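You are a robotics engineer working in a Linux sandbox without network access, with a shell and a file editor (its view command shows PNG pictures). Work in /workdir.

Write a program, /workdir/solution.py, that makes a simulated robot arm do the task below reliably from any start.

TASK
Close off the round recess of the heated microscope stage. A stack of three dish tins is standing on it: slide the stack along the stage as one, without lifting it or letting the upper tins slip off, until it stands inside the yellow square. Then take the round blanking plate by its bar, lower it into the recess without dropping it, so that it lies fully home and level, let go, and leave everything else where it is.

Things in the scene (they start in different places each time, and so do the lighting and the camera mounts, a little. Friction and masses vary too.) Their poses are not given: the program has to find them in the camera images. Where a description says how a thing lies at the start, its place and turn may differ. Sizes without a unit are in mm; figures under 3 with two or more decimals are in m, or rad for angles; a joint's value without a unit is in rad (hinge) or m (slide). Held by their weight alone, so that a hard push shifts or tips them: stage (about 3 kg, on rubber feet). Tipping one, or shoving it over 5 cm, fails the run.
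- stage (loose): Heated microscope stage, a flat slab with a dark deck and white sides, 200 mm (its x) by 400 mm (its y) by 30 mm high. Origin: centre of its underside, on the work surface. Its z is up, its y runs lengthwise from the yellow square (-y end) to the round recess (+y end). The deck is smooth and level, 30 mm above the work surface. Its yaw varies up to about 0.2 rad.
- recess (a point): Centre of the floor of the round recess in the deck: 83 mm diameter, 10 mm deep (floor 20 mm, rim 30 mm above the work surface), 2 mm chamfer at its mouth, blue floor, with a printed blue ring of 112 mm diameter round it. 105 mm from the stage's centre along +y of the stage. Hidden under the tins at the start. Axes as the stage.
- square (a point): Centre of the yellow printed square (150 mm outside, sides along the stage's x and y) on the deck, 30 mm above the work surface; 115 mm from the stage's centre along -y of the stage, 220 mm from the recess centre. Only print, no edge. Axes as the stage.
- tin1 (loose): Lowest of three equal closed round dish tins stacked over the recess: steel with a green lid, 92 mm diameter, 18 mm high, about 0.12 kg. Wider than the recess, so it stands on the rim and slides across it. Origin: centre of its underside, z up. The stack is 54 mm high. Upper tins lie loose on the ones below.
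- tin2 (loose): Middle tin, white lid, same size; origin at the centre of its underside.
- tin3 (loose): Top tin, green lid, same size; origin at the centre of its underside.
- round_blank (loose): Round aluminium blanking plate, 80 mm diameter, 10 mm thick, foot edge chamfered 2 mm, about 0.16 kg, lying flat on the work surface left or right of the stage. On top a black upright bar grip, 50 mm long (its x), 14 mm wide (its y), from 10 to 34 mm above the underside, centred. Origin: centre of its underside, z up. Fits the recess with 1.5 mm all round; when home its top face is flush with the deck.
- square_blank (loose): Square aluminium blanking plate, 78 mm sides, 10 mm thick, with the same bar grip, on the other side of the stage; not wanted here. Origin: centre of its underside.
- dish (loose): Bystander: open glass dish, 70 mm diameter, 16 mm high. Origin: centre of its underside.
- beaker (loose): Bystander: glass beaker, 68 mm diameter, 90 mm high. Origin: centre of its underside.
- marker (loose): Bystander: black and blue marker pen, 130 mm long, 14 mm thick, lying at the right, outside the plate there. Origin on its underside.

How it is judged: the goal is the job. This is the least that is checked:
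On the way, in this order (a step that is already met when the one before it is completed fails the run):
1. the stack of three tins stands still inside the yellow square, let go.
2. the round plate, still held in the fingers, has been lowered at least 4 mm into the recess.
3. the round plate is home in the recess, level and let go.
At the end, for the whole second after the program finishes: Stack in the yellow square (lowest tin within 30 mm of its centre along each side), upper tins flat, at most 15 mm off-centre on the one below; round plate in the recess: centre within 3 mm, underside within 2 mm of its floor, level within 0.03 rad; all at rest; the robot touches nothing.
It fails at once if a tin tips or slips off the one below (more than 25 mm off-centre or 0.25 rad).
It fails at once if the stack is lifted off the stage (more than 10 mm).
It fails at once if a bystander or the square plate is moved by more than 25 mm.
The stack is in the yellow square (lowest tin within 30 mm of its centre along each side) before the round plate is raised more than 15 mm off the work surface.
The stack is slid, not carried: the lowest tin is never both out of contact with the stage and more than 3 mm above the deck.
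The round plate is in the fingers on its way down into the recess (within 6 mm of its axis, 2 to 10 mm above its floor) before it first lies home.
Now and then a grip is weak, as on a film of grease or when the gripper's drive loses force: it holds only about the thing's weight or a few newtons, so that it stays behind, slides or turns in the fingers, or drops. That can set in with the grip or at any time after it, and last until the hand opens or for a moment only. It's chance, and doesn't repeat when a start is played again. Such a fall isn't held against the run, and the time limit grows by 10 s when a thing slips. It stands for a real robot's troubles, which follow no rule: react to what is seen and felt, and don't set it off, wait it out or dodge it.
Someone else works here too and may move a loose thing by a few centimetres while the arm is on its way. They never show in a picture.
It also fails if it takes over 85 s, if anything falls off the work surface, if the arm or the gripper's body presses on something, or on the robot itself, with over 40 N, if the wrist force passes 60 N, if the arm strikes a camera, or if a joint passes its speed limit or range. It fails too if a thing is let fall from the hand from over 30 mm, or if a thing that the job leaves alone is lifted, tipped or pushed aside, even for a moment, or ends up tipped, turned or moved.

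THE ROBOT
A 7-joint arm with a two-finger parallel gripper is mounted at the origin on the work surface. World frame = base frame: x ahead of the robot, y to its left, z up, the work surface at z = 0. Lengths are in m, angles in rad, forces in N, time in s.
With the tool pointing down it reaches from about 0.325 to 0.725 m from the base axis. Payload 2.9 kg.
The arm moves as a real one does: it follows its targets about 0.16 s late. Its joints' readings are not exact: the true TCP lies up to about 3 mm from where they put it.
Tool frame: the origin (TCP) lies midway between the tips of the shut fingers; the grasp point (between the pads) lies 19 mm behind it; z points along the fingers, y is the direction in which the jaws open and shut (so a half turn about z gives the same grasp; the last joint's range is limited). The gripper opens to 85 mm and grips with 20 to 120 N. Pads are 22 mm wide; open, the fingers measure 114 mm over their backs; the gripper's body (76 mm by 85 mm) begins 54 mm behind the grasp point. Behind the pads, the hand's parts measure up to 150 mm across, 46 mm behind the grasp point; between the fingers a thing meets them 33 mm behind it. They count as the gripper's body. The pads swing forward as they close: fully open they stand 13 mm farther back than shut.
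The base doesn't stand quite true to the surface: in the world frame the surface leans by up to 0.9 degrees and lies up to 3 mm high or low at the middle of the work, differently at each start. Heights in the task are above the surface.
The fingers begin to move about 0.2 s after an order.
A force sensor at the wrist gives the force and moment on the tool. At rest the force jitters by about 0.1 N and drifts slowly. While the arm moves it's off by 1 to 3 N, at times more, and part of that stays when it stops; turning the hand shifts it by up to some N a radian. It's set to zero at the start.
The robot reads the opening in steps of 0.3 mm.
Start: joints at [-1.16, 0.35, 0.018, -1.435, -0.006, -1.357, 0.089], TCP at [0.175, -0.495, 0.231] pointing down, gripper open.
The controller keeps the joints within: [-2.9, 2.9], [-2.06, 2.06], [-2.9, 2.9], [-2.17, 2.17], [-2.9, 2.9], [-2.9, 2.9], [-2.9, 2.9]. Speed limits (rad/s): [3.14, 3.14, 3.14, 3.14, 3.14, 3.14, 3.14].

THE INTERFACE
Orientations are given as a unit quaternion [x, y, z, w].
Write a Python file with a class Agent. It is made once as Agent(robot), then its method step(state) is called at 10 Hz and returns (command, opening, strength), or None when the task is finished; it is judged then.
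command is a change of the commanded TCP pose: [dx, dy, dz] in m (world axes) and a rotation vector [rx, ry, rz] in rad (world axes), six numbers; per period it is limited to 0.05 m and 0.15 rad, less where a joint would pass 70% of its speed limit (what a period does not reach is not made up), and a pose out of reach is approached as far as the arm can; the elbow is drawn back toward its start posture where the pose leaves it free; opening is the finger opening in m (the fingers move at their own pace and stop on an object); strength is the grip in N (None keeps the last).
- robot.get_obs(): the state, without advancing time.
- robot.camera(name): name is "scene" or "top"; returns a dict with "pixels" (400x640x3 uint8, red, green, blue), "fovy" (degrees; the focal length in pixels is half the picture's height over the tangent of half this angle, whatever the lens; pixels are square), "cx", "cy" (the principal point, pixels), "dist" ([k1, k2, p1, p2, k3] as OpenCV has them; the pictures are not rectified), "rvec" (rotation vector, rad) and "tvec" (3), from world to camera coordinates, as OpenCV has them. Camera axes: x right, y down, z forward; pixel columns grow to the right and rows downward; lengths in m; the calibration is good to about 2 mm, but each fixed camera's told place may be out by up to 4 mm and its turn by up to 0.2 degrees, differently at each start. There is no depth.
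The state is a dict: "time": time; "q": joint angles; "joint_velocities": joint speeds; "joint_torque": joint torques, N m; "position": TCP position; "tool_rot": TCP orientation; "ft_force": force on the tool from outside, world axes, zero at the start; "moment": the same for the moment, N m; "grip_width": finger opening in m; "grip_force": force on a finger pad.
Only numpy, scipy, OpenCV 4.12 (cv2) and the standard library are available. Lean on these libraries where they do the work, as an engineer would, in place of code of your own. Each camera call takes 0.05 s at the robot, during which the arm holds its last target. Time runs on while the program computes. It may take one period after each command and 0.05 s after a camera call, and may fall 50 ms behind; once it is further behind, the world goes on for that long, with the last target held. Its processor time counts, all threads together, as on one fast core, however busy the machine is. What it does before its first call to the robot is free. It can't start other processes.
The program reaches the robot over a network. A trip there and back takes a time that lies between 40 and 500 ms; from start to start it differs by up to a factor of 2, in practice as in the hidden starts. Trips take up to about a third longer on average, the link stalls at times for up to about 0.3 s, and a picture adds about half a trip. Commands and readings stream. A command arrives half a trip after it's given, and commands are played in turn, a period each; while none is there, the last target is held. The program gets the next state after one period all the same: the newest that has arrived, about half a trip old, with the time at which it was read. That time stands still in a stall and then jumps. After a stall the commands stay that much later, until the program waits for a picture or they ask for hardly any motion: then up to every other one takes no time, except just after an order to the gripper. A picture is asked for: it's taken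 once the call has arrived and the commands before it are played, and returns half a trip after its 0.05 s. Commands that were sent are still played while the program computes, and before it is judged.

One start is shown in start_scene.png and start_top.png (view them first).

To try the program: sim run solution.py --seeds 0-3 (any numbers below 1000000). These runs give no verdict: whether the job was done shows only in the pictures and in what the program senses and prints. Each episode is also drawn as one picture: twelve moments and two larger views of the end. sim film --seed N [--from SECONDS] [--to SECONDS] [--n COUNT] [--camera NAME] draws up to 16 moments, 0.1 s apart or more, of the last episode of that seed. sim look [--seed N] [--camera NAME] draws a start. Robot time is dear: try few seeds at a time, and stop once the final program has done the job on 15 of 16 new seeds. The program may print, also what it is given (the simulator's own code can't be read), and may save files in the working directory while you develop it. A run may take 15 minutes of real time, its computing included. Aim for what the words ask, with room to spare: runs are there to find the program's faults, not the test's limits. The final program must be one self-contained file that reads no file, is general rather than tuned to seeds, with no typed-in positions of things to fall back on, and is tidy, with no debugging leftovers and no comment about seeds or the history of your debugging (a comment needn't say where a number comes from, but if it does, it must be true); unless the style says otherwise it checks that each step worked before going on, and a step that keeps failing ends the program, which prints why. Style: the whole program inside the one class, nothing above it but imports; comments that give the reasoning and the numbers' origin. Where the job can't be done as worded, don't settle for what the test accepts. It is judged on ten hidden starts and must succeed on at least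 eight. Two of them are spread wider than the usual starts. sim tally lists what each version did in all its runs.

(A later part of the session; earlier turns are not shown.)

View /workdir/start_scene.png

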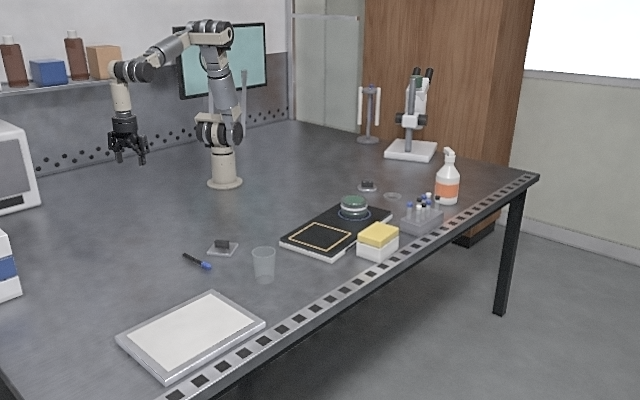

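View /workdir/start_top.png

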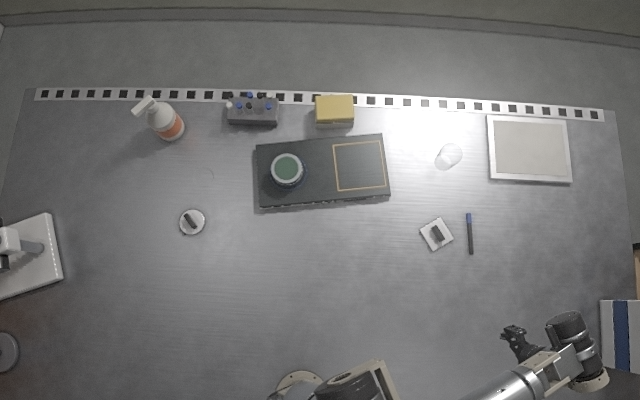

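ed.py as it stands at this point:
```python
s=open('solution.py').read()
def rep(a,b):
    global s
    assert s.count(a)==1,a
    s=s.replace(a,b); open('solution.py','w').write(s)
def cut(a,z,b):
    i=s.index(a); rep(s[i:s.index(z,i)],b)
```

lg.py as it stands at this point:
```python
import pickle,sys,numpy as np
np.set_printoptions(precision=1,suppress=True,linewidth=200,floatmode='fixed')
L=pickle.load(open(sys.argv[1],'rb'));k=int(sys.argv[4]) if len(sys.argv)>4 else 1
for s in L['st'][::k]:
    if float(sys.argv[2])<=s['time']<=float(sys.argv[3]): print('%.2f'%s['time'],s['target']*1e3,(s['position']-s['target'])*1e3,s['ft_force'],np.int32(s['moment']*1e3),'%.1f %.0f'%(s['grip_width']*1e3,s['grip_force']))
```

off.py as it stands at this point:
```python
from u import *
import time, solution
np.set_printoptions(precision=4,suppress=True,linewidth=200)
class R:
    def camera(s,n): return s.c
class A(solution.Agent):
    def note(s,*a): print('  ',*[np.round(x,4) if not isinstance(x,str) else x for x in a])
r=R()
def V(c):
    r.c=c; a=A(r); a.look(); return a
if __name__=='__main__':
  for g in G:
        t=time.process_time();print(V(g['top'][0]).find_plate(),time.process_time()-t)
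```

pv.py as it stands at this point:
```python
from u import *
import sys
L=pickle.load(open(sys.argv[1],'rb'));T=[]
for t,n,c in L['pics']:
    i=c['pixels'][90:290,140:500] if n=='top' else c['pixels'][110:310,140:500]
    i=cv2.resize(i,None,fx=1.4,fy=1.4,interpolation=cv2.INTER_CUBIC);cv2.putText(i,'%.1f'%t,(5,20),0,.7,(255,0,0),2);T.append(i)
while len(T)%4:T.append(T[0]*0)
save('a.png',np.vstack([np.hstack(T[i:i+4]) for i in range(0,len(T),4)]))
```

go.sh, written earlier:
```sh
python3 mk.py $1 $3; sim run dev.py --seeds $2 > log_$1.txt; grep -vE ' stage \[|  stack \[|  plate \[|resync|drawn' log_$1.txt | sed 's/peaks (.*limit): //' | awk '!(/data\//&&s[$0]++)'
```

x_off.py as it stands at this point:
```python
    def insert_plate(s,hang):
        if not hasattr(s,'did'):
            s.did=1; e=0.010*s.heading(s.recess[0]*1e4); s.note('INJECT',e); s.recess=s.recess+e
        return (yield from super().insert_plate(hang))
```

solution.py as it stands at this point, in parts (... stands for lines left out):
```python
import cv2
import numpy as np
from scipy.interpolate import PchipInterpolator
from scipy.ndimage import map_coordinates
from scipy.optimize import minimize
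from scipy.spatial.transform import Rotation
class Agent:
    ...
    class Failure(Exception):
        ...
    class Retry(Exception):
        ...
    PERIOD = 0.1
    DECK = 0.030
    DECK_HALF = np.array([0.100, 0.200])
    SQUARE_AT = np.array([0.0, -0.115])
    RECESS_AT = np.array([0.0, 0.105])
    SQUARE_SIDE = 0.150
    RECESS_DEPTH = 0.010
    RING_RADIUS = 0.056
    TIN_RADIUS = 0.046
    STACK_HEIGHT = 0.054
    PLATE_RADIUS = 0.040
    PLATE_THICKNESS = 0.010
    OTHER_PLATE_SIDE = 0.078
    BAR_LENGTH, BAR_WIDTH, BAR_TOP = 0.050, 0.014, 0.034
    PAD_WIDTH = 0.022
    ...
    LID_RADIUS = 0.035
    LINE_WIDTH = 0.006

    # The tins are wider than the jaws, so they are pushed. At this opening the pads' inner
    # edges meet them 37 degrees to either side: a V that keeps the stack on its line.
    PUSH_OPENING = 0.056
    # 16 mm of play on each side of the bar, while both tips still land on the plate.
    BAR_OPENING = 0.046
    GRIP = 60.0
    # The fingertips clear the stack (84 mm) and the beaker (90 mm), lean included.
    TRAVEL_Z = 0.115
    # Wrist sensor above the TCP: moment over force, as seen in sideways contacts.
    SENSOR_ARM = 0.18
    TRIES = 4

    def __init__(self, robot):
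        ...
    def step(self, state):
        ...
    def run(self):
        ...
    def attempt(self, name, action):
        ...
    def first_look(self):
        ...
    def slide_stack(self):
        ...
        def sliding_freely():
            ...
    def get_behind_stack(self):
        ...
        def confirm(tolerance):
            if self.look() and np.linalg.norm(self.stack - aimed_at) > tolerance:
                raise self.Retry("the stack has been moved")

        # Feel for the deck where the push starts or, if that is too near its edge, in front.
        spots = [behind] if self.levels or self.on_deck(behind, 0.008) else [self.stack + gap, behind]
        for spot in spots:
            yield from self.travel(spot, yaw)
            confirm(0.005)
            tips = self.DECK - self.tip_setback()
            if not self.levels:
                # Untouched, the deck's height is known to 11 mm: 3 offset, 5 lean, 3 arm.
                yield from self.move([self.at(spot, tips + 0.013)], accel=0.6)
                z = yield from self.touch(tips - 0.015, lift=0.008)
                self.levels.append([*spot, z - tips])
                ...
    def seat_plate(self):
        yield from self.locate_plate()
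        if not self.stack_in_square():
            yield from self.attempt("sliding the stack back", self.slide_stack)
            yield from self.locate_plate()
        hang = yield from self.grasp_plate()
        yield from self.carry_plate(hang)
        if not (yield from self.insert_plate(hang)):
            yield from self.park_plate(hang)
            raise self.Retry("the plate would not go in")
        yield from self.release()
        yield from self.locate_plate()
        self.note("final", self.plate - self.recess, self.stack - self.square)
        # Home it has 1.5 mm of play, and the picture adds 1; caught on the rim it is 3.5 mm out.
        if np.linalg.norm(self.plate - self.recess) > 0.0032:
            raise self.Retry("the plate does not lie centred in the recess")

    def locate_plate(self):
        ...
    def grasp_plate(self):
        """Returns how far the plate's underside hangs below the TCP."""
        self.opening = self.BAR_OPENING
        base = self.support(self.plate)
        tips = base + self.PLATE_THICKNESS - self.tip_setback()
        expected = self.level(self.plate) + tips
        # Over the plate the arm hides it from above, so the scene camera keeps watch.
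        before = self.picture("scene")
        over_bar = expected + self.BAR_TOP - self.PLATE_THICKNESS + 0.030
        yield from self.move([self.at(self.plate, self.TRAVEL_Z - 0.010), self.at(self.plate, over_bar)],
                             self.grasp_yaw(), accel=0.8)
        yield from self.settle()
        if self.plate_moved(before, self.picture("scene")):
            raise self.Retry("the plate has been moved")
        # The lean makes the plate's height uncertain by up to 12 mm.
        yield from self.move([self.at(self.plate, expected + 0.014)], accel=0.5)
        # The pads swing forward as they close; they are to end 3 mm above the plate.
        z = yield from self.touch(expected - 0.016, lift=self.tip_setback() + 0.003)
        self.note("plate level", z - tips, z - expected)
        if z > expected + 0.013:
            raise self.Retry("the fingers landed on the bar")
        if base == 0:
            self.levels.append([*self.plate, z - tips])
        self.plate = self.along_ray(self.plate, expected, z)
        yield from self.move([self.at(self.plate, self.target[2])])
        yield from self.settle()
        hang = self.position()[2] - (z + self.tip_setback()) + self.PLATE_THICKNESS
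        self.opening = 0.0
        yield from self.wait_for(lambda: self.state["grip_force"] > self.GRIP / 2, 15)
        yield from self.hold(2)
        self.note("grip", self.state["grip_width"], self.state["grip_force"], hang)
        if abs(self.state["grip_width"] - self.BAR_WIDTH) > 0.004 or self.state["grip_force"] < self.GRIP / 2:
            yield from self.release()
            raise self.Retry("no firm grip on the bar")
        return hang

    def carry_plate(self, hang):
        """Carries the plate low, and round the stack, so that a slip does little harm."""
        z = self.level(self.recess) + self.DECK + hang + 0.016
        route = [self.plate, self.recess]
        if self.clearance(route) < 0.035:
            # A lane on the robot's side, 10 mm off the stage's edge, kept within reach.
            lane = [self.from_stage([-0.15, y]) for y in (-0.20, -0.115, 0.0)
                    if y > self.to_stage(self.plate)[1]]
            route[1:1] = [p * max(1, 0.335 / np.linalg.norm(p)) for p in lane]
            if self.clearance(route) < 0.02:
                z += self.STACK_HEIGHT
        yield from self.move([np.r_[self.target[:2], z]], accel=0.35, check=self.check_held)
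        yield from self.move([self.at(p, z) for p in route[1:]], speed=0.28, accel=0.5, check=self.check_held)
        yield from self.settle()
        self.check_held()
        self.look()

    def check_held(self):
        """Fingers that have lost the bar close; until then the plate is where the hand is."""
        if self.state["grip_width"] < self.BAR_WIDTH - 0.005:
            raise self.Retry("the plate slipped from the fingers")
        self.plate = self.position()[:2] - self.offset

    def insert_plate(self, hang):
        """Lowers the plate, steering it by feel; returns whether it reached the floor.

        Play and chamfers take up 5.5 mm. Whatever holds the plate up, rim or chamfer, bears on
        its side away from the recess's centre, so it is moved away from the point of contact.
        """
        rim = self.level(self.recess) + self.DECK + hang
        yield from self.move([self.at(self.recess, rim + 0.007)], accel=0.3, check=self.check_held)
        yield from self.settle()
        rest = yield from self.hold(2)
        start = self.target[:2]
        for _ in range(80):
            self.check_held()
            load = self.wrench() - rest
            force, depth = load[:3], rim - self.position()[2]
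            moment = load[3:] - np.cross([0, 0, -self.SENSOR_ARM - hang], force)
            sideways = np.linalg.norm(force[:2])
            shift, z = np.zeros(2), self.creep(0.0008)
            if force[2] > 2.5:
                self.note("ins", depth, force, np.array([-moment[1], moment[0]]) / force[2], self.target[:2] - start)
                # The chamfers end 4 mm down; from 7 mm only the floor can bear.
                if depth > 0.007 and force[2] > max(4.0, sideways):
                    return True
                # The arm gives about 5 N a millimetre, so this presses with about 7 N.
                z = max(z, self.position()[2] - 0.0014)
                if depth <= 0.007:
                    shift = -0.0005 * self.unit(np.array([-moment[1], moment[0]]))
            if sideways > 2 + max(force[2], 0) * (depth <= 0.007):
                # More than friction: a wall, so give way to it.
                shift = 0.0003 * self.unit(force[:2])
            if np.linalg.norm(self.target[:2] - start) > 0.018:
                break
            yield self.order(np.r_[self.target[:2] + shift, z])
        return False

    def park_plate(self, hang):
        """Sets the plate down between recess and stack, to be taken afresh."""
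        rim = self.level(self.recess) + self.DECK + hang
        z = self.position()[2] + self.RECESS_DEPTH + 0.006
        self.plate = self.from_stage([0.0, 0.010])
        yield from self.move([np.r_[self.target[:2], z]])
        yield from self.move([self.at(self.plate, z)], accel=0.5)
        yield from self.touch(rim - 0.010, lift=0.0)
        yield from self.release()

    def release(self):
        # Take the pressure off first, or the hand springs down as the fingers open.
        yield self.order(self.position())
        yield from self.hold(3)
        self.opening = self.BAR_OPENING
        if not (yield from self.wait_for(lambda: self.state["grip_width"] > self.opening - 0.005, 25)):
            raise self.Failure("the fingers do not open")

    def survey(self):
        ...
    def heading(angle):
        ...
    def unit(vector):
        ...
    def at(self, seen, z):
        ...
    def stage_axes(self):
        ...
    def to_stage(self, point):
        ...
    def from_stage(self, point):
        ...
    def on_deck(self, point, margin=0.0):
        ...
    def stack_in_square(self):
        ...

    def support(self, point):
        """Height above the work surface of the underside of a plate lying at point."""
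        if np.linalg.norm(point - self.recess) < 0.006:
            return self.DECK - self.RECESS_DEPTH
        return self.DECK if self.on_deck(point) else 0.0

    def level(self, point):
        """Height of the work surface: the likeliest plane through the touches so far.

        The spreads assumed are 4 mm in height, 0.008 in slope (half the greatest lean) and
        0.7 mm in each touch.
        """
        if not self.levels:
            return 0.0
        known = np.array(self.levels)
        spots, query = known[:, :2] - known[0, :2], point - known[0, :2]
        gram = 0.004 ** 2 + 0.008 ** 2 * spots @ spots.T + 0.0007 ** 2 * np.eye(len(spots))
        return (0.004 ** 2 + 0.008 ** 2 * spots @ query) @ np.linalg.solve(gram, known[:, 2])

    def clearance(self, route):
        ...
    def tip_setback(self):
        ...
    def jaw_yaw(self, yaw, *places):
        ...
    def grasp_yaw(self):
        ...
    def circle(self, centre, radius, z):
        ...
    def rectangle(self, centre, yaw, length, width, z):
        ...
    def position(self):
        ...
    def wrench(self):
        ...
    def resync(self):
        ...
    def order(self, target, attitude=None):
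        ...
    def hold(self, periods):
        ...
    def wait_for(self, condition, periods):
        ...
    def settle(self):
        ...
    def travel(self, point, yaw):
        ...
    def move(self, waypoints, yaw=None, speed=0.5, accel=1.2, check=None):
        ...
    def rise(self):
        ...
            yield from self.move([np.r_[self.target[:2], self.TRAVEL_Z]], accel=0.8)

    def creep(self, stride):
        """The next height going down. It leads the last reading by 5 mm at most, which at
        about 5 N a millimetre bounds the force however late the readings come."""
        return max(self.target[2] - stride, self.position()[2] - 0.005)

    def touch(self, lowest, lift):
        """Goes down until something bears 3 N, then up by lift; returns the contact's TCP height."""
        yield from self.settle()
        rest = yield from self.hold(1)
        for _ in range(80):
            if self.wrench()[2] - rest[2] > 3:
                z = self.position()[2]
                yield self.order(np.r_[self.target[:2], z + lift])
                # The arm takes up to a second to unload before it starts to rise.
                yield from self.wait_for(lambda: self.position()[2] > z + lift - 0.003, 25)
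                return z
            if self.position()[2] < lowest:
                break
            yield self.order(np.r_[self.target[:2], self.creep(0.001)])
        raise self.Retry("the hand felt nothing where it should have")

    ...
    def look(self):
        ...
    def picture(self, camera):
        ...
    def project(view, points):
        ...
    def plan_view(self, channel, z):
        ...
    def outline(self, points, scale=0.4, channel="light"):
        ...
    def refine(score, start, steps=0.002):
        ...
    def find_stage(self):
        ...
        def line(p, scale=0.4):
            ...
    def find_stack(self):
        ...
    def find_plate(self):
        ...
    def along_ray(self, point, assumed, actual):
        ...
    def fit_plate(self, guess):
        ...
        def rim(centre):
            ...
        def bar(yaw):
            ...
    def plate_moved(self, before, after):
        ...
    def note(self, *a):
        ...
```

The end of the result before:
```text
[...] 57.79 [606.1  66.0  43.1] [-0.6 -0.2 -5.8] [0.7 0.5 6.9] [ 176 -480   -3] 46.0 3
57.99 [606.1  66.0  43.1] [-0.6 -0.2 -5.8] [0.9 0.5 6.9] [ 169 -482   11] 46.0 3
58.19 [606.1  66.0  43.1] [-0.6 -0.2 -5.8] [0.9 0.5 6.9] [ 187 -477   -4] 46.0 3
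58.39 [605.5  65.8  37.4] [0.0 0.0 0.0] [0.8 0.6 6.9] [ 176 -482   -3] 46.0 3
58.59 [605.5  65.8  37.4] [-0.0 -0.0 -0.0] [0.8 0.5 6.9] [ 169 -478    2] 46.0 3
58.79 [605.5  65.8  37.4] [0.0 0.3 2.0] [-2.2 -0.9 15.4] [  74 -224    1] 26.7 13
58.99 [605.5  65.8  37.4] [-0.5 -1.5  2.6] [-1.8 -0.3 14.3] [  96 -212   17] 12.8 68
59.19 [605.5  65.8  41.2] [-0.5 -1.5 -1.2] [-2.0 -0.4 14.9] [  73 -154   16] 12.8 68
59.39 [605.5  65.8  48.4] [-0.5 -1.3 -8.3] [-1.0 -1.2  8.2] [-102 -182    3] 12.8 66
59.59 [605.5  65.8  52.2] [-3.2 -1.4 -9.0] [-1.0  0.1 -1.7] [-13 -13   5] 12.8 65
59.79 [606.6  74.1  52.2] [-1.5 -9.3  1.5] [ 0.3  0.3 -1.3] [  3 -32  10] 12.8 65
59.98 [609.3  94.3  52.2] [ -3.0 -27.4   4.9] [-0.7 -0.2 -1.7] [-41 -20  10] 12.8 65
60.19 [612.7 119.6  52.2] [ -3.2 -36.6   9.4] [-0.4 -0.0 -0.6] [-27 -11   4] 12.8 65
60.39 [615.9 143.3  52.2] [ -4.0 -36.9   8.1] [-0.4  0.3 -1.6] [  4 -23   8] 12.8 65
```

```bash
cd /workdir; python3 - <<'E'
from ed import *
rep('''    def touch(self, lowest, lift):
        """Goes down until something bears 3 N, then up by lift; returns the contact's TCP height."""''','''    def unload(self):
        """Lifts off a contact. Friction in the joints can hold the arm down against a target
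        6 mm above it, so the target keeps rising until the arm follows."""
        z = self.position()[2]
        for lead in np.linspace(0.006, 0.020, 15):
            yield self.order(np.r_[self.target[:2], z + lead])
            if self.position()[2] > z + 0.0005:
                break

    def touch(self, lowest):
        """Goes down until something bears 3 N; returns the TCP's height there."""''')
cut('''                z = self.position()[2]
                yield self.order(np.r_[self.target[:2], z + lift])''',"            if self.position()[2] < lowest","                return self.position()[2]\n")
rep("self.touch(tips - 0.015, lift=0.008)\n","self.touch(tips - 0.015)\n                yield from self.unload()\n")
rep('''        # The pads swing forward as they close; they are to end 3 mm above the plate.
        z = yield from self.touch(expected - 0.016, lift=self.tip_setback() + 0.003)
''','''        z = yield from self.touch(expected - 0.016)
        yield from self.unload()
''')
rep('''        yield from self.move([self.at(self.plate, self.target[2])])''','''        # The pads swing forward as they close; they are to end 3 mm above the plate.
        yield from self.move([self.at(self.plate, z + self.tip_setback() + 0.003)], accel=0.3)''')
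rep("self.touch(rim - 0.010, lift=0.0)","self.touch(rim - 0.010)")
rep('''        z = self.level(self.recess) + self.DECK + hang + 0.016
''','''        # The pads cover 21 mm of the bar: however far it slides in them, it clears the deck.
        z = self.level(self.recess) + self.DECK + hang + 0.021
''')
cut("    def insert_plate","    def park_plate",'''    def insert_plate(self, hang):
        """Finds the way into the recess by feel; returns whether the plate reached the floor.

        Play and chamfers take up 5.5 mm. Beyond that the rim bears on the plate's side away from
        the recess's centre, so the plate is lifted and stepped away from the point of contact.
        """
        rim = self.level(self.recess) + self.DECK + hang  # TCP height with the plate on the rim
        start = self.at(self.recess, rim + 0.007)
        for _ in range(self.TRIES):
            yield from self.move([start], accel=0.2, check=self.check_held)
            yield from self.settle()
            rim, load = yield from self.lower_plate(rim)
            z = self.position()[2]
            moment = load[3:] - np.cross([0, 0, -self.SENSOR_ARM - hang], load[:3])
            self.note("ins", rim - z, load[:3], np.array([-moment[1], moment[0]]) / load[2], self.position()[:2] - self.recess - self.offset)
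            # The chamfers end 4 mm down; from 7 mm only the floor can bear.
            if rim - z > 0.007:
                return True
            yield from self.unload()
            start = np.r_[self.target[:2] + 0.005 * self.unit(np.array([moment[1], -moment[0]])),
                          z + self.RECESS_DEPTH + 0.001]
            yield from self.move([np.r_[self.target[:2], start[2]]])
            yield from self.settle()
        return False

    def lower_plate(self, rim):
        """Lowers the plate until it is borne; returns the rim's height and the wrench on the plate.

        A plate that has slid down in the fingers meets rim and wall early, which corrects rim.
        """
        rest = yield from self.hold(2)
        borne = 0
        for _ in range(80):
            self.check_held()
            load, z = self.wrench() - rest, self.position()[2]
            sideways, shift = np.linalg.norm(load[:2]), np.zeros(2)
            # Three readings in a row, so that the chamfers have time to do their work.
            borne = borne + 1 if load[2] > max(4.0, sideways) else 0
            if borne == 3:
                return max(rim, z), load
            if sideways > 2 + abs(load[2]):
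                # Flatter than a chamfer can push: the wall, so give way to it.
                rim, shift = max(rim, z + 0.003), 0.0003 * self.unit(load[:2])
            yield self.order(np.r_[self.target[:2] + shift, z - 0.001 if borne else self.creep(0.0008)])
        raise self.Failure("the plate meets nothing on its way down")

''')
E
cat > x_drop.py <<'E'
    def check_held(s):
        if not hasattr(s,'did') and np.linalg.norm(s.target[:2]-s.offset-s.recess)<[.012,.06,.2][int(s.square[0]*100)%3]:
            s.did=1; s.opening=.03; s.note('INJECT drop')
        if getattr(s,'did',0)==1 and s.state['grip_width']>.016: s.did=2; s.opening=0
        super().check_held()
E
sh go.sh e 12-13 x_off.py; sh go.sh f 14-16 x_drop.py
```

```text
seed 12: ran (55.64 s, 0.62 s of it while the program computed)
  {'wrist_N': 12.45, 'joint_speed': 0.35}
  printed:
      5.7 resync [-0.0035 -0.0037  0.003 ]
      9.8 deck level -0.0011
    data/e_10189.pkl
     21.4 offset [-0.0009 -0.0004] stack err [0.001  0.0006]
     24.0 match 0.9826 0.9826
     27.9 plate level -0.0037 -0.0026
     30.2 grip 0.0125 62.8509 0.013
     33.5 INJECT [-0.0016  0.0099]
     36.3 ins 0.0 [-0.9662  0.5668  7.9595] [0.0174 0.0146] [0.0003 0.    ]
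     40.8 ins 0.0001 [-0.6324 -0.4645  9.179 ] [-0.0088  0.0261] [-0.0035 -0.0033]
     45.1 ins 0.001 [0.7075 0.5988 7.678 ] [-0.0422  0.0113] [-0.0018 -0.0077]
     50.7 ins 0.0099 [-3.5765 -0.3883 13.0887] [0.0104 0.0082] [ 0.0029 -0.0096]
     54.0 final [0.0012 0.0001] [0.001  0.0006]
    Done: the stack is in the square and the round plate is home.
seed 13: ran (57.53 s, 0.63 s of it while the program computed)
  {'wrist_N': 15.26, 'joint_speed': 0.44}; upsets: ['round_blank was moved 32 mm at 1.4 s']
  printed:
      4.5 resync [-0.0016 -0.004   0.003 ]
      8.5 deck level 0.0008
    data/e_06460.pkl
     19.9 offset [-0.0004  0.0004] stack err [ 0.0003 -0.0006]
     24.4 match 0.976 0.976
     28.5 plate level -0.002 -0.0028
     30.4 grip 0.0125 63.2564 0.0133
     35.7 INJECT [0.0084 0.0055]
     39.0 ins 0.0002 [-2.0177 -0.1205 16.273 ] [-0.0011  0.0197] [0.0012 0.0002]
     43.0 ins 0.0002 [-1.8916 -0.7538 10.8128] [0.019  0.0249] [ 0.0012 -0.005 ]
     47.2 ins 0.0003 [-1.569   0.0987  9.7149] [ 0.0246 -0.003 ] [-0.0024 -0.0093]
     52.6 ins 0.0099 [-2.3662  0.0643 14.332 ] [-0.0076  0.01  ] [-0.0076 -0.0086]
     55.9 final [-0.0002  0.0002] [ 0.0002 -0.0006]
    Done: the stack is in the square and the round plate is home.
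2 run
seed 14: ran (54.96 s, 0.6 s of it while the program computed)
  {'wrist_N': 13.45, 'joint_speed': 0.32}
  printed:
      5.4 resync [-0.0008 -0.0025  0.0054]
      9.6 deck level -0.0017
    data/f_29484.pkl
     20.7 offset [ 0.0008 -0.0019] stack err [-0.0011  0.0022]
     24.0 match 0.9764 0.9764
     27.5 plate level 0.0001 0.0017
     29.8 grip 0.0125 63.1809 0.0134
     32.6 INJECT drop
    33.5 s, seating the plate: the plate slipped from the fingers
     38.3 match 0.9818 0.9818
     41.7 plate level -0.0013 -0.0003
     42.8 grip 0.0125 62.8869 0.0137
     49.9 ins 0.0093 [-0.9171  0.6863 11.7598] [0.019  0.0022] [0.0005 0.0007]
     53.4 final [-0.0013 -0.0002] [-0.0011  0.0022]
    Done: the stack is in the square and the round plate is home.
seed 15: ran (54.48 s, 0.59 s of it while the program computed)
  {'wrist_N': 17.21, 'joint_speed': 0.4}
  printed:
      4.3 resync [-0.004  -0.0041  0.0054]
      8.9 deck level -0.002
    data/f_50226.pkl
     21.3 offset [ 0.0024 -0.0024] stack err [-0.0025  0.0016]
     24.7 match 0.9883 0.9883
     28.3 plate level 0.0015 0.0034
     30.5 grip 0.0128 62.7354 0.0135
     33.4 INJECT drop
    35.0 s, seating the plate: the plate slipped from the fingers
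     39.2 match 0.9534 0.9534
     42.8 plate level -0.0022 -0.0001
     43.9 grip 0.0125 62.8623 0.0147
     49.9 ins 0.01 [-0.9906 -0.5717 13.3292] [0.0174 0.0194] [ 0.0005 -0.0002]
     52.9 final [-0.0015 -0.0003] [-0.0024  0.0016]
    Done: the stack is in the square and the round plate is home.
seed 16: ran (63.82 s, 0.74 s of it while the program computed)
  {'wrist_N': 48.4, 'joint_speed': 0.41}; upsets: ['round_blank was moved 20 mm at 1.4 s']
  printed:
      4.7 resync [-0.0017 -0.0041  0.003 ]
      9.1 deck level 0.0001
    data/f_91294.pkl
     19.7 offset [-0.0002  0.0063] stack err [ 0.0002 -0.0061]
     23.5 match 0.9814 0.9814
     26.6 plate level 0.0031 0.003
     27.8 grip 0.0125 63.8911 0.0137
     30.6 INJECT drop
    31.5 s, seating the plate: the plate slipped from the fingers
     35.8 match 0.9659 0.9659
     39.2 plate level 0.002 0.0009
     40.5 grip 0.014 4.4069 0.0146
    41.4 s, seating the plate: no firm grip on the bar
     46.5 match 0.9713 0.9713
     49.7 plate level 0.0021 0.0003
     51.0 grip 0.0125 64.0353 0.0135
     59.4 ins 0.0102 [-6.61000e-01 -1.30000e-02  1.59048e+01] [0.0007 0.0159] [0.0014 0.0003]
     62.2 final [-0.0016 -0.001 ] [ 0.0001 -0.0062]
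    Done: the stack is in the square and the round plate is home.
3 run
```

```bash
cd /workdir; python3 lg.py data/f_91294.pkl 30 42 | awk 'NR%2||NR>75'; python3 - <<'E'
from off import *
S=pickle.load(open('data/f_91294.pkl','rb'))['st']
print([(s['time'],s['ft_force']) for s in S if np.linalg.norm(s['ft_force'])>20])
E
python3 pv.py data/f_91294.pkl
```

View /workdir/a.png

```text
30.09 [330.6 -33.9  65.3] [ -2.8 -89.7   2.0] [-0.3  0.0 -2.0] [17 46 -6] 12.5 63
30.29 [333.0  22.2  65.3] [  -8.2 -101.1    1.8] [-0.3 -1.1 -1.8] [-3 67 -5] 12.5 63
30.48 [321.3  80.0  65.3] [  10.8 -109.2    2.2] [-0.6 -0.1 -0.9] [10 16  7] 12.5 63
30.68 [316.2 124.0  65.3] [ 15.7 -95.9   2.5] [-0.0 -1.0 -1.5] [ 9 17  7] 12.5 63
30.88 [334.7 155.8  65.3] [-13.9 -71.1   2.0] [-1.0 -0.3 -0.6] [-43  14   0] 12.5 63
31.08 [369.8 180.1  65.3] [-50.0 -54.5   2.4] [ 0.1  0.7 -0.4] [48 66  0] 30.0 0
31.28 [408.7 196.2  65.3] [-69.2 -39.0   2.9] [-0.8  0.1  0.9] [ 3 55 -6] 30.0 0
31.49 [426.2 201.6  68.0] [-51.6 -18.8   0.7] [-0.3  0.4 -0.9] [27  5  8] 4.2 0
31.68 [426.2 201.6  84.9] [-16.1  -3.5 -16.0] [0.2 1.0 0.1] [ 58 -34  -7] 0.0 0
31.89 [426.2 201.6 105.1] [ -2.3  -1.2 -31.6] [-0.0  1.2  0.4] [33  8  0] 0.0 0
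32.09 [426.2 201.6 115.0] [ -1.1  -0.4 -28.2] [-0.3  0.8  0.6] [26 -3 -6] 0.0 0
32.28 [410.0 211.5 115.0] [ 16.3 -10.2  -9.9] [ 0.1 -0.0  0.8] [19  6 16] 0.0 0
32.49 [372.9 230.7 115.0] [ 52.0 -27.6  -0.4] [ 0.3 -0.4 -0.5] [-32  -8   0] 0.0 0
32.68 [334.1 245.9 115.0] [ 71.0 -31.2   1.3] [0.9 0.3 0.2] [ 9 -7 11] 0.0 0
32.88 [315.9 251.4 115.0] [ 53.1 -18.1   1.7] [-0.5  0.1 -0.3] [ -1  -3 -12] 0.0 0
33.09 [315.9 251.4 115.0] [14.5 -0.7  1.9] [-1.5  2.2  0.0] [120 115   4] 0.0 0
33.28 [315.9 251.4 115.0] [1.4 1.0 1.1] [-0.2  0.4 -0.3] [26 20  8] 0.0 0
33.48 [315.9 251.4 115.0] [-0.1  0.4  0.3] [-0.0  0.3 -0.1] [21 22 18] 0.0 0
34.08 [316.0 228.9 114.9] [-0.2 22.6  0.1] [-0.2  0.3  0.0] [35  2  7] 0.0 0
34.27 [316.1 179.7 114.0] [-0.1 63.5  0.9] [ 0.3  2.0 -0.0] [104   0 -10] 5.9 0
34.48 [316.3 134.5 111.0] [ 0.8 70.5  3.8] [ 0.3 -0.2  0.3] [24 13 -4] 35.6 0
34.67 [316.3 116.2 105.6] [ 1.3 44.9  7.7] [0.1 0.1 0.8] [17 19 -4] 46.0 0
34.88 [316.3 116.1  79.3] [ 1.9  4.5 29.8] [-0.6 -2.3  1.2] [-183   13  -20] 46.0 0
35.08 [316.3 116.1  62.3] [ 2.0 -0.4 33.5] [-0.6 -1.3  0.3] [-33  -5   4] 46.0 0
35.27 [316.3 116.1  62.3] [ 0.4  2.0 11.7] [-0.6  0.7  0.3] [38 17 -5] 46.0 0
35.48 [316.3 116.1  62.3] [0.4 0.3 2.0] [ 0.1  0.5 -0.0] [ 7 21  4] 46.0 0
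35.68 [316.3 116.1  62.3] [ 0.3 -0.0  0.5] [-0.4  0.4  0.2] [14 20  0] 46.0 0
36.02 [316.3 116.1  54.4] [0.1 0.1 8.0] [-0.4  0.4  0.3] [11 10 -6] 46.0 0
36.23 [316.3 116.1  38.1] [ 0.1  0.2 20.5] [-0.3  0.4  0.5] [ 6 14 -1] 46.0 0
36.43 [316.3 116.1  24.5] [-0.0  0.3 21.4] [ 0.1  0.5 -0.1] [6 5 1] 46.0 0
36.63 [316.3 116.1  22.3] [-0.2  0.2  8.7] [-0.2  0.9 -0.3] [24  8  3] 46.0 0
36.83 [316.3 116.1  22.3] [-0.1  0.1  1.5] [-0.2  0.7 -0.2] [27 16  7] 46.0 0
37.03 [316.3 116.1  22.3] [0.1 0.1 0.2] [-0.5  0.6  0.1] [23 15  0] 46.0 0
37.23 [316.3 116.1  20.3] [0.1 0.1 2.1] [-0.4  0.5  0.1] [36 20  0] 46.0 0
37.42 [316.3 116.1  18.3] [0.1 0.0 3.0] [-0.0  0.5 -0.1] [ 14  -1 -11] 46.0 0
37.62 [316.3 116.1  16.3] [0.0 0.1 3.1] [-0.1  0.4  0.1] [13 -4 18] 46.0 0
37.69 [316.3 116.1  14.3] [0.0 0.0 4.5] [-0.1  0.5  0.3] [3 4 3] 46.0 0
38.02 [316.3 116.1  12.3] [0.1 0.0 4.0] [-0.0  0.0 -0.0] [ 5  2 -1] 46.0 0
38.13 [316.3 116.1  11.3] [0.1 0.1 4.1] [-0.1  0.3 -0.0] [ 2 16 -6] 46.0 0
38.23 [316.3 116.1  10.3] [0.0 0.0 4.2] [-0.2  0.5 -0.2] [29 21 -1] 46.0 0
38.33 [316.3 116.1   9.3] [0.0 0.1 4.3] [-0.3  0.3  0.1] [ 0 10  0] 46.0 0
38.42 [316.3 116.1   8.3] [0.0 0.0 4.3] [-0.4  0.4  0.0] [ 27  21 -12] 46.0 0
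38.53 [316.3 116.1   7.3] [0.0 0.0 4.2] [-0.2  0.3  0.2] [11  0  4] 46.0 0
38.63 [316.3 116.1   6.3] [0.1 0.0 4.2] [-0.2  0.6 -0.1] [21 10 11] 46.0 0
38.73 [316.3 116.1   5.3] [0.1 0.0 4.2] [-0.5  0.4 -0.0] [14  3  1] 46.0 0
38.83 [316.3 116.1  15.2] [ 0.1  0.0 -6.0] [-2.0  0.8 18.3] [101 529   0] 46.0 9
38.93 [316.3 116.1  16.2] [ 0.1  0.1 -7.1] [-4.5  1.1 35.0] [ 183 1111  -39] 46.0 18
39.03 [316.3 116.1  17.2] [ 0.1  0.0 -8.2] [-7.7  2.4 50.4] [ 423 1696  -53] 46.0 25
39.13 [316.3 116.1  18.2] [ 0.0  0.0 -9.0] [-2.1  1.1 25.5] [265 777   0] 46.0 13
39.23 [316.3 116.0  17.4] [-1.0 -0.0 -7.5] [-0.9  0.3 -0.6] [10 23 -3] 46.0 0
39.33 [316.3 116.0  15.8] [-3.1 -1.2 -3.9] [-0.3  0.6  0.0] [14  4  7] 46.0 0
39.43 [316.3 116.0  15.0] [-2.3 -0.9 -0.5] [-0.0  0.7  0.4] [19  1  9] 46.0 0
39.52 [316.3 116.0  15.0] [-1.4 -0.5  1.0] [-0.2  0.4  0.2] [19 14 -7] 46.0 0
39.62 [316.3 116.0  15.0] [-0.7 -0.4  1.4] [-0.3  0.5 -0.1] [30  0 -4] 46.0 0
39.73 [316.3 116.0  15.0] [-0.5 -0.5  1.6] [-0.2  0.4  0.0] [32 14 -2] 46.0 0
39.83 [316.3 116.0  15.0] [-0.3 -0.3  1.6] [-0.3  0.4 -0.2] [16 25 -3] 46.0 0
39.90 [316.3 116.0  15.0] [ 0.0 -0.0  1.5] [ 0.0  0.5 -0.1] [27  7  4] 46.0 0
39.90 [316.3 116.0  15.0] [ 0.0 -0.0  1.5] [ 0.0  0.5 -0.1] [27  7  4] 46.0 0
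40.12 [316.3 116.0  15.0] [-0.1 -0.0  0.5] [ 0.1  0.4 -0.1] [22 -9  6] 29.1 0
40.23 [316.3 116.0  15.0] [0.4 0.0 0.3] [1.7 2.1 4.2] [345 460  11] 14.0 4
40.33 [316.3 116.0  15.0] [0.6 0.2 0.5] [-0.3  0.4  3.1] [40 35 -9] 12.5 64
40.42 [316.3 116.0  15.0] [0.6 0.2 0.5] [-0.4  0.5  3.6] [48 49  4] 12.5 64
40.53 [316.8 116.2  15.3] [0.0 0.0 0.0] [-0.1  0.3  0.3] [ 6 32 -1] 14.0 4
40.63 [316.8 116.2  15.3] [ 0.0  0.0 -0.0] [0.1 0.4 0.3] [34 -4  5] 14.0 3
40.73 [316.8 116.2  15.3] [-0.0 -0.0 -0.1] [0.2 0.5 0.4] [37 -1  5] 14.0 3
40.83 [316.8 116.2  15.3] [-0.0 -0.0 -0.1] [0.1 0.4 0.3] [26 -9 13] 14.0 3
40.93 [316.8 116.2  15.3] [-0.0  0.0 -0.0] [-0.1  0.4 -0.3] [18 40  9] 14.0 3
41.03 [316.8 116.2  15.3] [0.0 0.1 0.0] [-0.2  0.3 -0.2] [15 46  4] 14.0 3
41.13 [316.8 116.2  15.3] [0.0 0.1 0.0] [-0.1  0.3 -0.3] [20 52 15] 14.0 3
41.23 [316.8 116.2  15.3] [0.1 0.1 0.0] [-0.2  0.3  0.1] [17 20 10] 19.9 0
41.33 [316.8 116.2  15.3] [0.1 0.1 0.1] [-0.2  0.4  0.2] [30 14  0] 34.7 0
41.43 [316.8 116.2  18.7] [ 0.1  0.1 -3.4] [-0.2  0.5  0.1] [29 15  8] 45.7 0
41.52 [316.8 116.2  27.9] [  0.1   0.1 -12.5] [-0.2  0.3  0.0] [20 15 -7] 46.0 0
41.63 [316.8 116.2  41.1] [  0.1   0.2 -25.5] [-0.2  0.5 -0.2] [ 25 -11  -5] 46.0 0
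41.73 [316.8 116.2  56.9] [ -0.5  -0.7 -37.4] [ 0.0  0.6 -0.4] [31 14 15] 46.0 0
41.83 [316.8 116.2  73.4] [  0.3  -2.0 -44.5] [-0.3 -0.2 -0.4] [-31 -19   1] 46.0 0
41.93 [316.8 116.2  89.1] [  0.4  -1.2 -47.5] [0.1 0.4 0.2] [21  8 15] 46.0 0
[(38.9333, array([-4.5322,  1.1398, 35.0346])), (39.0333, array([-7.6822,  2.3767, 50.4434])), (39.1333, array([-2.1327,  1.126 , 25.5492])), (49.525, array([-2.7059,  0.2847, 24.4442])), (59.8417, array([-2.2563, -0.2549, 20.4919])), (59.9417, array([-2.8346, -0.4479, 22.1958])), (60.0417, array([-3.4092, -0.5245, 23.8984]))]
```

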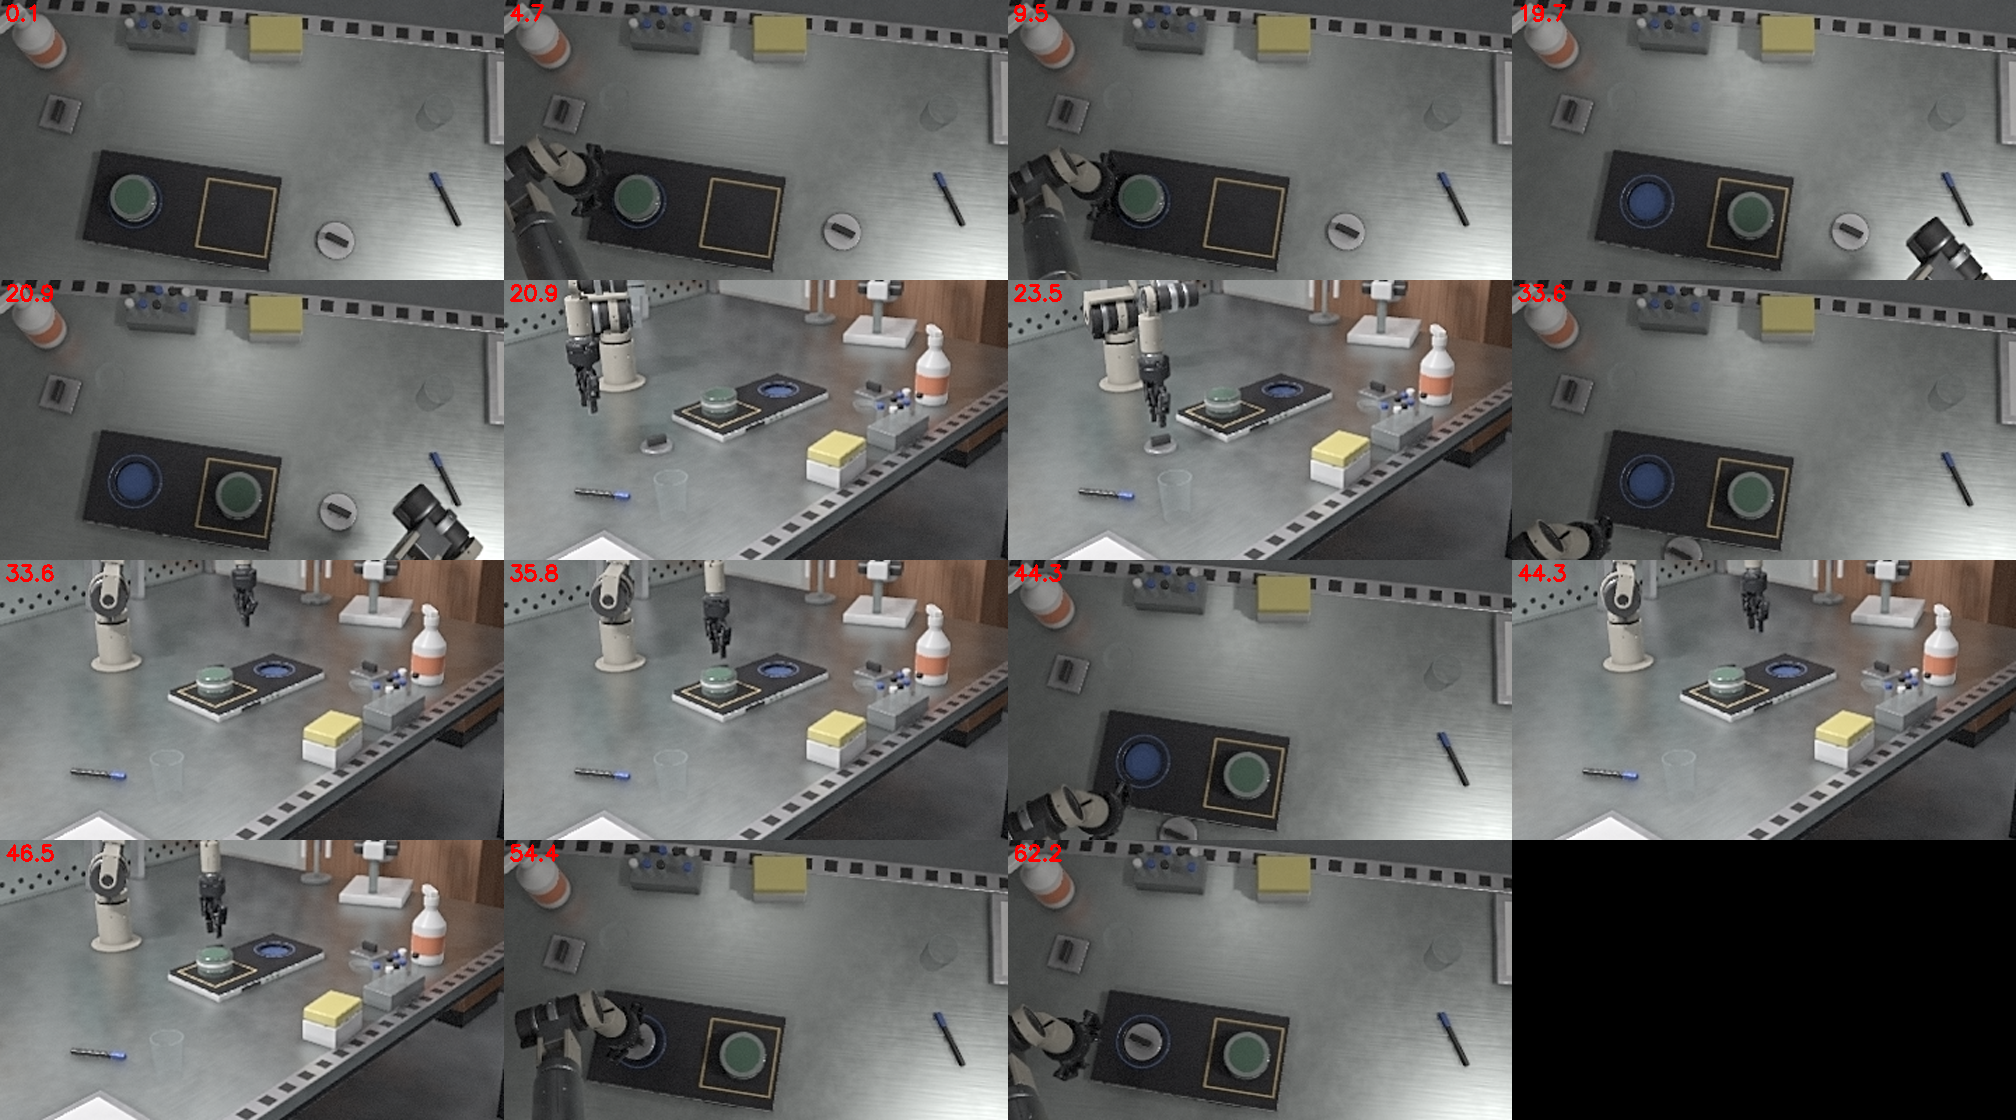

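```bash
cd /workdir; python3 - <<'E'
from ed import *
cut('        """The next height going down.',"    def unload",'''        """The next height going down. Its lead on the last reading is limited, which bounds the
        force however late the readings come. The arm is stiffer near its base (16 N a millimetre
        at 0.34 m, 5 at 0.55 m), so it goes slower there."""
        scale = min(1.0, np.hypot(*self.target[:2]) / 0.55) ** 1.5
        return max(self.target[2] - stride * scale, self.position()[2] - 0.002 - 0.003 * scale)

''')
s=open('solution.py').read()
import ed
ed.s=s.replace("for _ in range(80):","for _ in range(120):")
rep('''        yield from self.move([np.r_[self.target[:2], z]], accel=0.35, check=self.check_held)
        yield from self.move([self.at(p, z) for p in route[1:]], speed=0.28, accel=0.5, check=self.check_held)
        yield from self.settle()
''','''        for leg in ([np.r_[self.target[:2], z]], [self.at(p, z) for p in route[1:]]):
            for command in self.move(leg, speed=0.28, accel=0.4, check=self.check_held):
                yield command
                spot = self.target[:2] - self.offset
                if not self.firm_grip() and self.flat_at(spot):
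                    yield from self.set_down(spot, hang)
                    raise self.Retry("the grip went weak, so the plate was set down")
        yield from self.settle()
''')
rep('''    def check_held(self):''','''    def firm_grip(self):
        return self.state["grip_force"] > self.GRIP / 2

    def check_held(self):''')
rep('''self.wait_for(lambda: self.state["grip_force"] > self.GRIP / 2, 15)''',"self.wait_for(self.firm_grip, 15)")
rep('''or self.state["grip_force"] < self.GRIP / 2:''',"or not self.firm_grip():")
cut("    def park_plate","    def release",'''    def set_down(self, spot, hang):
        """Puts the plate down at spot, to be taken afresh."""
        z = self.level(spot) + self.support(spot) + hang
        self.plate = spot
        yield from self.move([np.r_[self.target[:2], z + self.BITE]], accel=0.4)
        yield from self.move([self.at(spot, z + self.BITE)], accel=0.4)
        try:
            yield from self.touch(z - 0.012)
        except self.Retry as reason:
            if self.holding():
                raise self.Failure("there is nothing to set the plate down on") from reason
        yield from self.release()

''')
rep('''            yield from self.park_plate(hang)
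''','''            # Between recess and stack there is room for the plate and the open fingers.
            yield from self.set_down(self.from_stage([0.0, 0.010]), hang)
''')
rep('''        """Fingers that have lost the bar close; until then the plate is where the hand is."""
        if self.state["grip_width"] < self.BAR_WIDTH - 0.005:
''','''        """Keeps track of the plate in the hand, so that it is looked for where it was lost."""
        if not self.holding():
''')
rep('''    def firm_grip(self):''','''    def holding(self):
        """Fingers that have lost the bar close."""
        return self.state["grip_width"] > self.BAR_WIDTH - 0.005

    def firm_grip(self):''')
rep('''        # The pads cover 21 mm of the bar: however far it slides in them, it clears the deck.
        z = self.level(self.recess) + self.DECK + hang + 0.021''','''        # However far the plate slides down in the pads, it clears the deck.
        z = self.level(self.recess) + self.DECK + hang + self.BITE''')
rep('''    GRIP = 60.0
''','''    # The pads cover this much of the bar's 24 mm; their tips stay just off the plate.
    BITE = 0.021
    # Mid-range, and ample for a plate of 1.6 N.
    GRIP = 60.0
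''')
rep('''        # The pads swing forward as they close; they are to end 3 mm above the plate.
        yield from self.move([self.at(self.plate, z + self.tip_setback() + 0.003)], accel=0.3)
        yield from self.settle()
        hang = self.position()[2] - (z + self.tip_setback()) + self.PLATE_THICKNESS''','''        underside = z + self.tip_setback() - self.PLATE_THICKNESS
        yield from self.move([self.at(self.plate, underside + self.BAR_TOP - self.BITE)], accel=0.3)
        yield from self.settle()
        hang = self.position()[2] - underside''')
rep('''    def level(self, point):''','''    def flat_at(self, point):
        """Whether a plate at point would lie wholly on the deck or wholly beside the stage."""
        margin = self.PLATE_RADIUS + 0.005
        if self.on_deck(point, margin):
            return np.linalg.norm(point - self.recess) > 2 * margin
        return not self.on_deck(point, -margin)

    def level(self, point):''')
rep('''        for _ in range(self.TRIES):
            yield from self.move([start]''','''        for contact in range(6):
            yield from self.move([start]''')
rep('''            start = np.r_[self.target[:2] + 0.005 * self.unit(np.array([moment[1], -moment[0]])),
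                          z + self.RECESS_DEPTH + 0.001]
''','''            # The first contact may have been the floor, under a plate that hangs lower than thought.
            clear = rim + 0.004 if contact else z + self.RECESS_DEPTH + 0.001
            start = np.r_[self.target[:2] + 0.005 * self.unit(np.array([moment[1], -moment[0]])), clear]
''')
E
cat > x_drop.py <<'E'
    def insert_plate(s,hang):
        if not hasattr(s,'did'):
            s.did=1; k={96576:0,14264:1,44829:2,62056:3}[int(abs(s.view['tvec'][1])*1e8%1e5)]
            s.note('INJECT',['drop on rim','drop on stage edge','hangs 8 mm low','tilted 0.15'][k])
            if k<2:
                yield from s.move([s.at(s.from_stage([[-.022,.1],[-.108,.07]][k]),s.target[2]-.005)]); yield from s.settle(); s.check_held()
                s.opening=.03; yield from s.hold(6); yield from s.rise(); s.opening=0; yield from s.hold(6); s.check_held()
            elif k==2: hang-=.008
            else: yield s.order(s.target,s.attitude*Rotation.from_euler('y',.15)); s.attitude=s.attitude*Rotation.from_euler('y',-.15)
        return (yield from super().insert_plate(hang))
E
sh go.sh g2 17-20 x_drop.py; mkdir -p old; mv data/g2_* old/
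```

```text
seed 17: stopped at 85.00 s: out of time (85.0 s, 0.57 s of it while the program computed)
  {'wrist_N': 13.02, 'joint_speed': 0.39}
  printed:
      4.2 resync [-0.0056 -0.0029  0.0002]
      8.1 deck level 0.002
    data/g2_96576.pkl
     19.3 offset [ 0.0064 -0.004 ] stack err [-0.0068  0.0042]
     22.9 match 0.853 0.853
     26.3 plate level 0.0048 0.0029
     28.2 grip 0.0125 63.1463 0.0147
     31.9 INJECT drop on rim
    35.0 s, seating the plate: the plate slipped from the fingers
     38.4 match 0.9875 0.9875
     42.2 plate level 0.0012 -0.0004
     44.0 grip 0.0128 58.3973 0.0147
     49.2 ins 0.0035 [-2.4016  0.3846 10.8786] [ 0.0343 -0.0002] [0.0002 0.0001]
     53.5 ins 0.0037 [-0.6829  0.2567  9.3343] [0.0181 0.0005] [-0.004   0.0003]
     57.4 ins 0.0021 [ 0.7593  0.8711 11.656 ] [-0.0179 -0.0088] [-0.0086  0.0003]
     61.1 ins 0.004 [-0.9226 -1.0763  9.4748] [ 0.038  -0.0009] [-0.0039  0.0005]
     65.1 ins 0.002 [ 0.7602 -0.6145 10.5863] [-0.0073  0.0134] [-0.0087  0.0011]
     68.2 ins 0.0021 [1.1739 3.5147 7.1775] [-0.0102 -0.0241] [-0.0064 -0.0013]
    74.5 s, seating the plate: the plate would not go in
     78.5 match 0.9986 0.9986
     82.2 plate level 0.0006 -0.0002
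     84.3 grip 0.0125 62.7072 0.0136
seed 18: ran (56.49 s, 0.7 s of it while the program computed)
  {'wrist_N': 14.45, 'joint_speed': 0.46}; upsets: ['round_blank was moved 35 mm at 6.0 s']
  printed:
      5.0 resync [-0.0052 -0.0057  0.0027]
      9.3 deck level 0.0025
    data/g2_14264.pkl
     20.1 offset [ 0.0019 -0.0002] stack err [-0.0018  0.0005]
     23.4 match 0.9845 0.9845
     27.1 plate level 0.0007 -0.0017
     28.2 grip 0.0125 63.2998 0.0135
     31.2 INJECT drop on stage edge
    35.5 s, seating the plate: the plate slipped from the fingers
     40.2 match 0.9689 0.9689
     44.0 plate level 0.0005 -0.0005
     45.2 grip 0.0125 62.8075 0.0142
     52.2 ins 0.0095 [-1.7014 -0.116   9.4677] [0.0136 0.025 ] [ 0.0003 -0.0001]
     54.9 final [0.0002 0.001 ] [-0.0019  0.0006]
    Done: the stack is in the square and the round plate is home.
seed 19: ran (50.48 s, 0.52 s of it while the program computed)
  {'wrist_N': 17.52, 'joint_speed': 0.23}
  printed:
      5.4 resync [-0.0041 -0.0045  0.0054]
     10.0 deck level 0.0006
    data/g2_44829.pkl
     20.9 offset [-0.0008 -0.0034] stack err [0.0008 0.0034]
     24.3 match 0.9954 0.9954
     28.3 plate level 0.0009 0.0003
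     30.2 grip 0.0125 63.5681 0.0138
     33.8 INJECT hangs 8 mm low
     37.4 ins 0.0028 [-2.8463 -0.7513 12.7051] [0.0192 0.0099] [ 0.0001 -0.0001]
     40.8 ins 0.0 [ 0.6938  0.5227 13.6465] [-0.032  -0.0049] [-0.0034 -0.002 ]
     45.6 ins 0.0089 [-3.4266 -1.0972 14.9756] [0.017  0.0104] [ 0.0005 -0.0018]
     48.8 final [-0.0005 -0.0008] [0.0008 0.0034]
    Done: the stack is in the square and the round plate is home.
seed 20: ran (75.84 s, 0.61 s of it while the program computed)
  {'wrist_N': 14.48, 'joint_speed': 0.45}; upsets: ['round_blank was moved 26 mm at 1.0 s']
  printed:
      5.3 resync [-0.0009 -0.0026  0.0055]
      9.5 deck level -0.0008
    data/g2_62056.pkl
     22.5 offset [-0.0026  0.0055] stack err [ 0.0023 -0.0052]
     26.5 match 0.7269 0.7559
     30.1 plate level 0.0023 0.003
     32.3 grip 0.0137 21.9837 0.0131
    33.2 s, seating the plate: no firm grip on the bar
     39.2 match 0.8049 0.8498
     42.9 plate level 0.0023 0.0001
     44.9 grip 0.0125 63.0997 0.0136
     50.2 INJECT tilted 0.15
     54.5 ins 0.0046 [-1.9282 -0.7929 10.4545] [-0.0029 -0.0066] [ 0.0008 -0.0005]
     59.5 ins 0.0042 [-1.2367 -6.0529  7.9286] [0.0198 0.0504] [0.0026 0.0007]
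     61.4 resync [-0.0019 -0.0039 -0.0063]
     64.0 resync [0.0021 0.0043 0.0062]
     66.0 ins 0.0003 [-1.1859 -1.0255  8.1683] [0.0015 0.0386] [0.003  0.0037]
     71.1 ins 0.0096 [-2.7301  0.5201 11.0624] [ 0.0006 -0.0074] [ 0.0022 -0.0016]
     74.2 final [0.0011 0.001 ] [ 0.0023 -0.0051]
    Done: the stack is in the square and the round plate is home.
4 run
```

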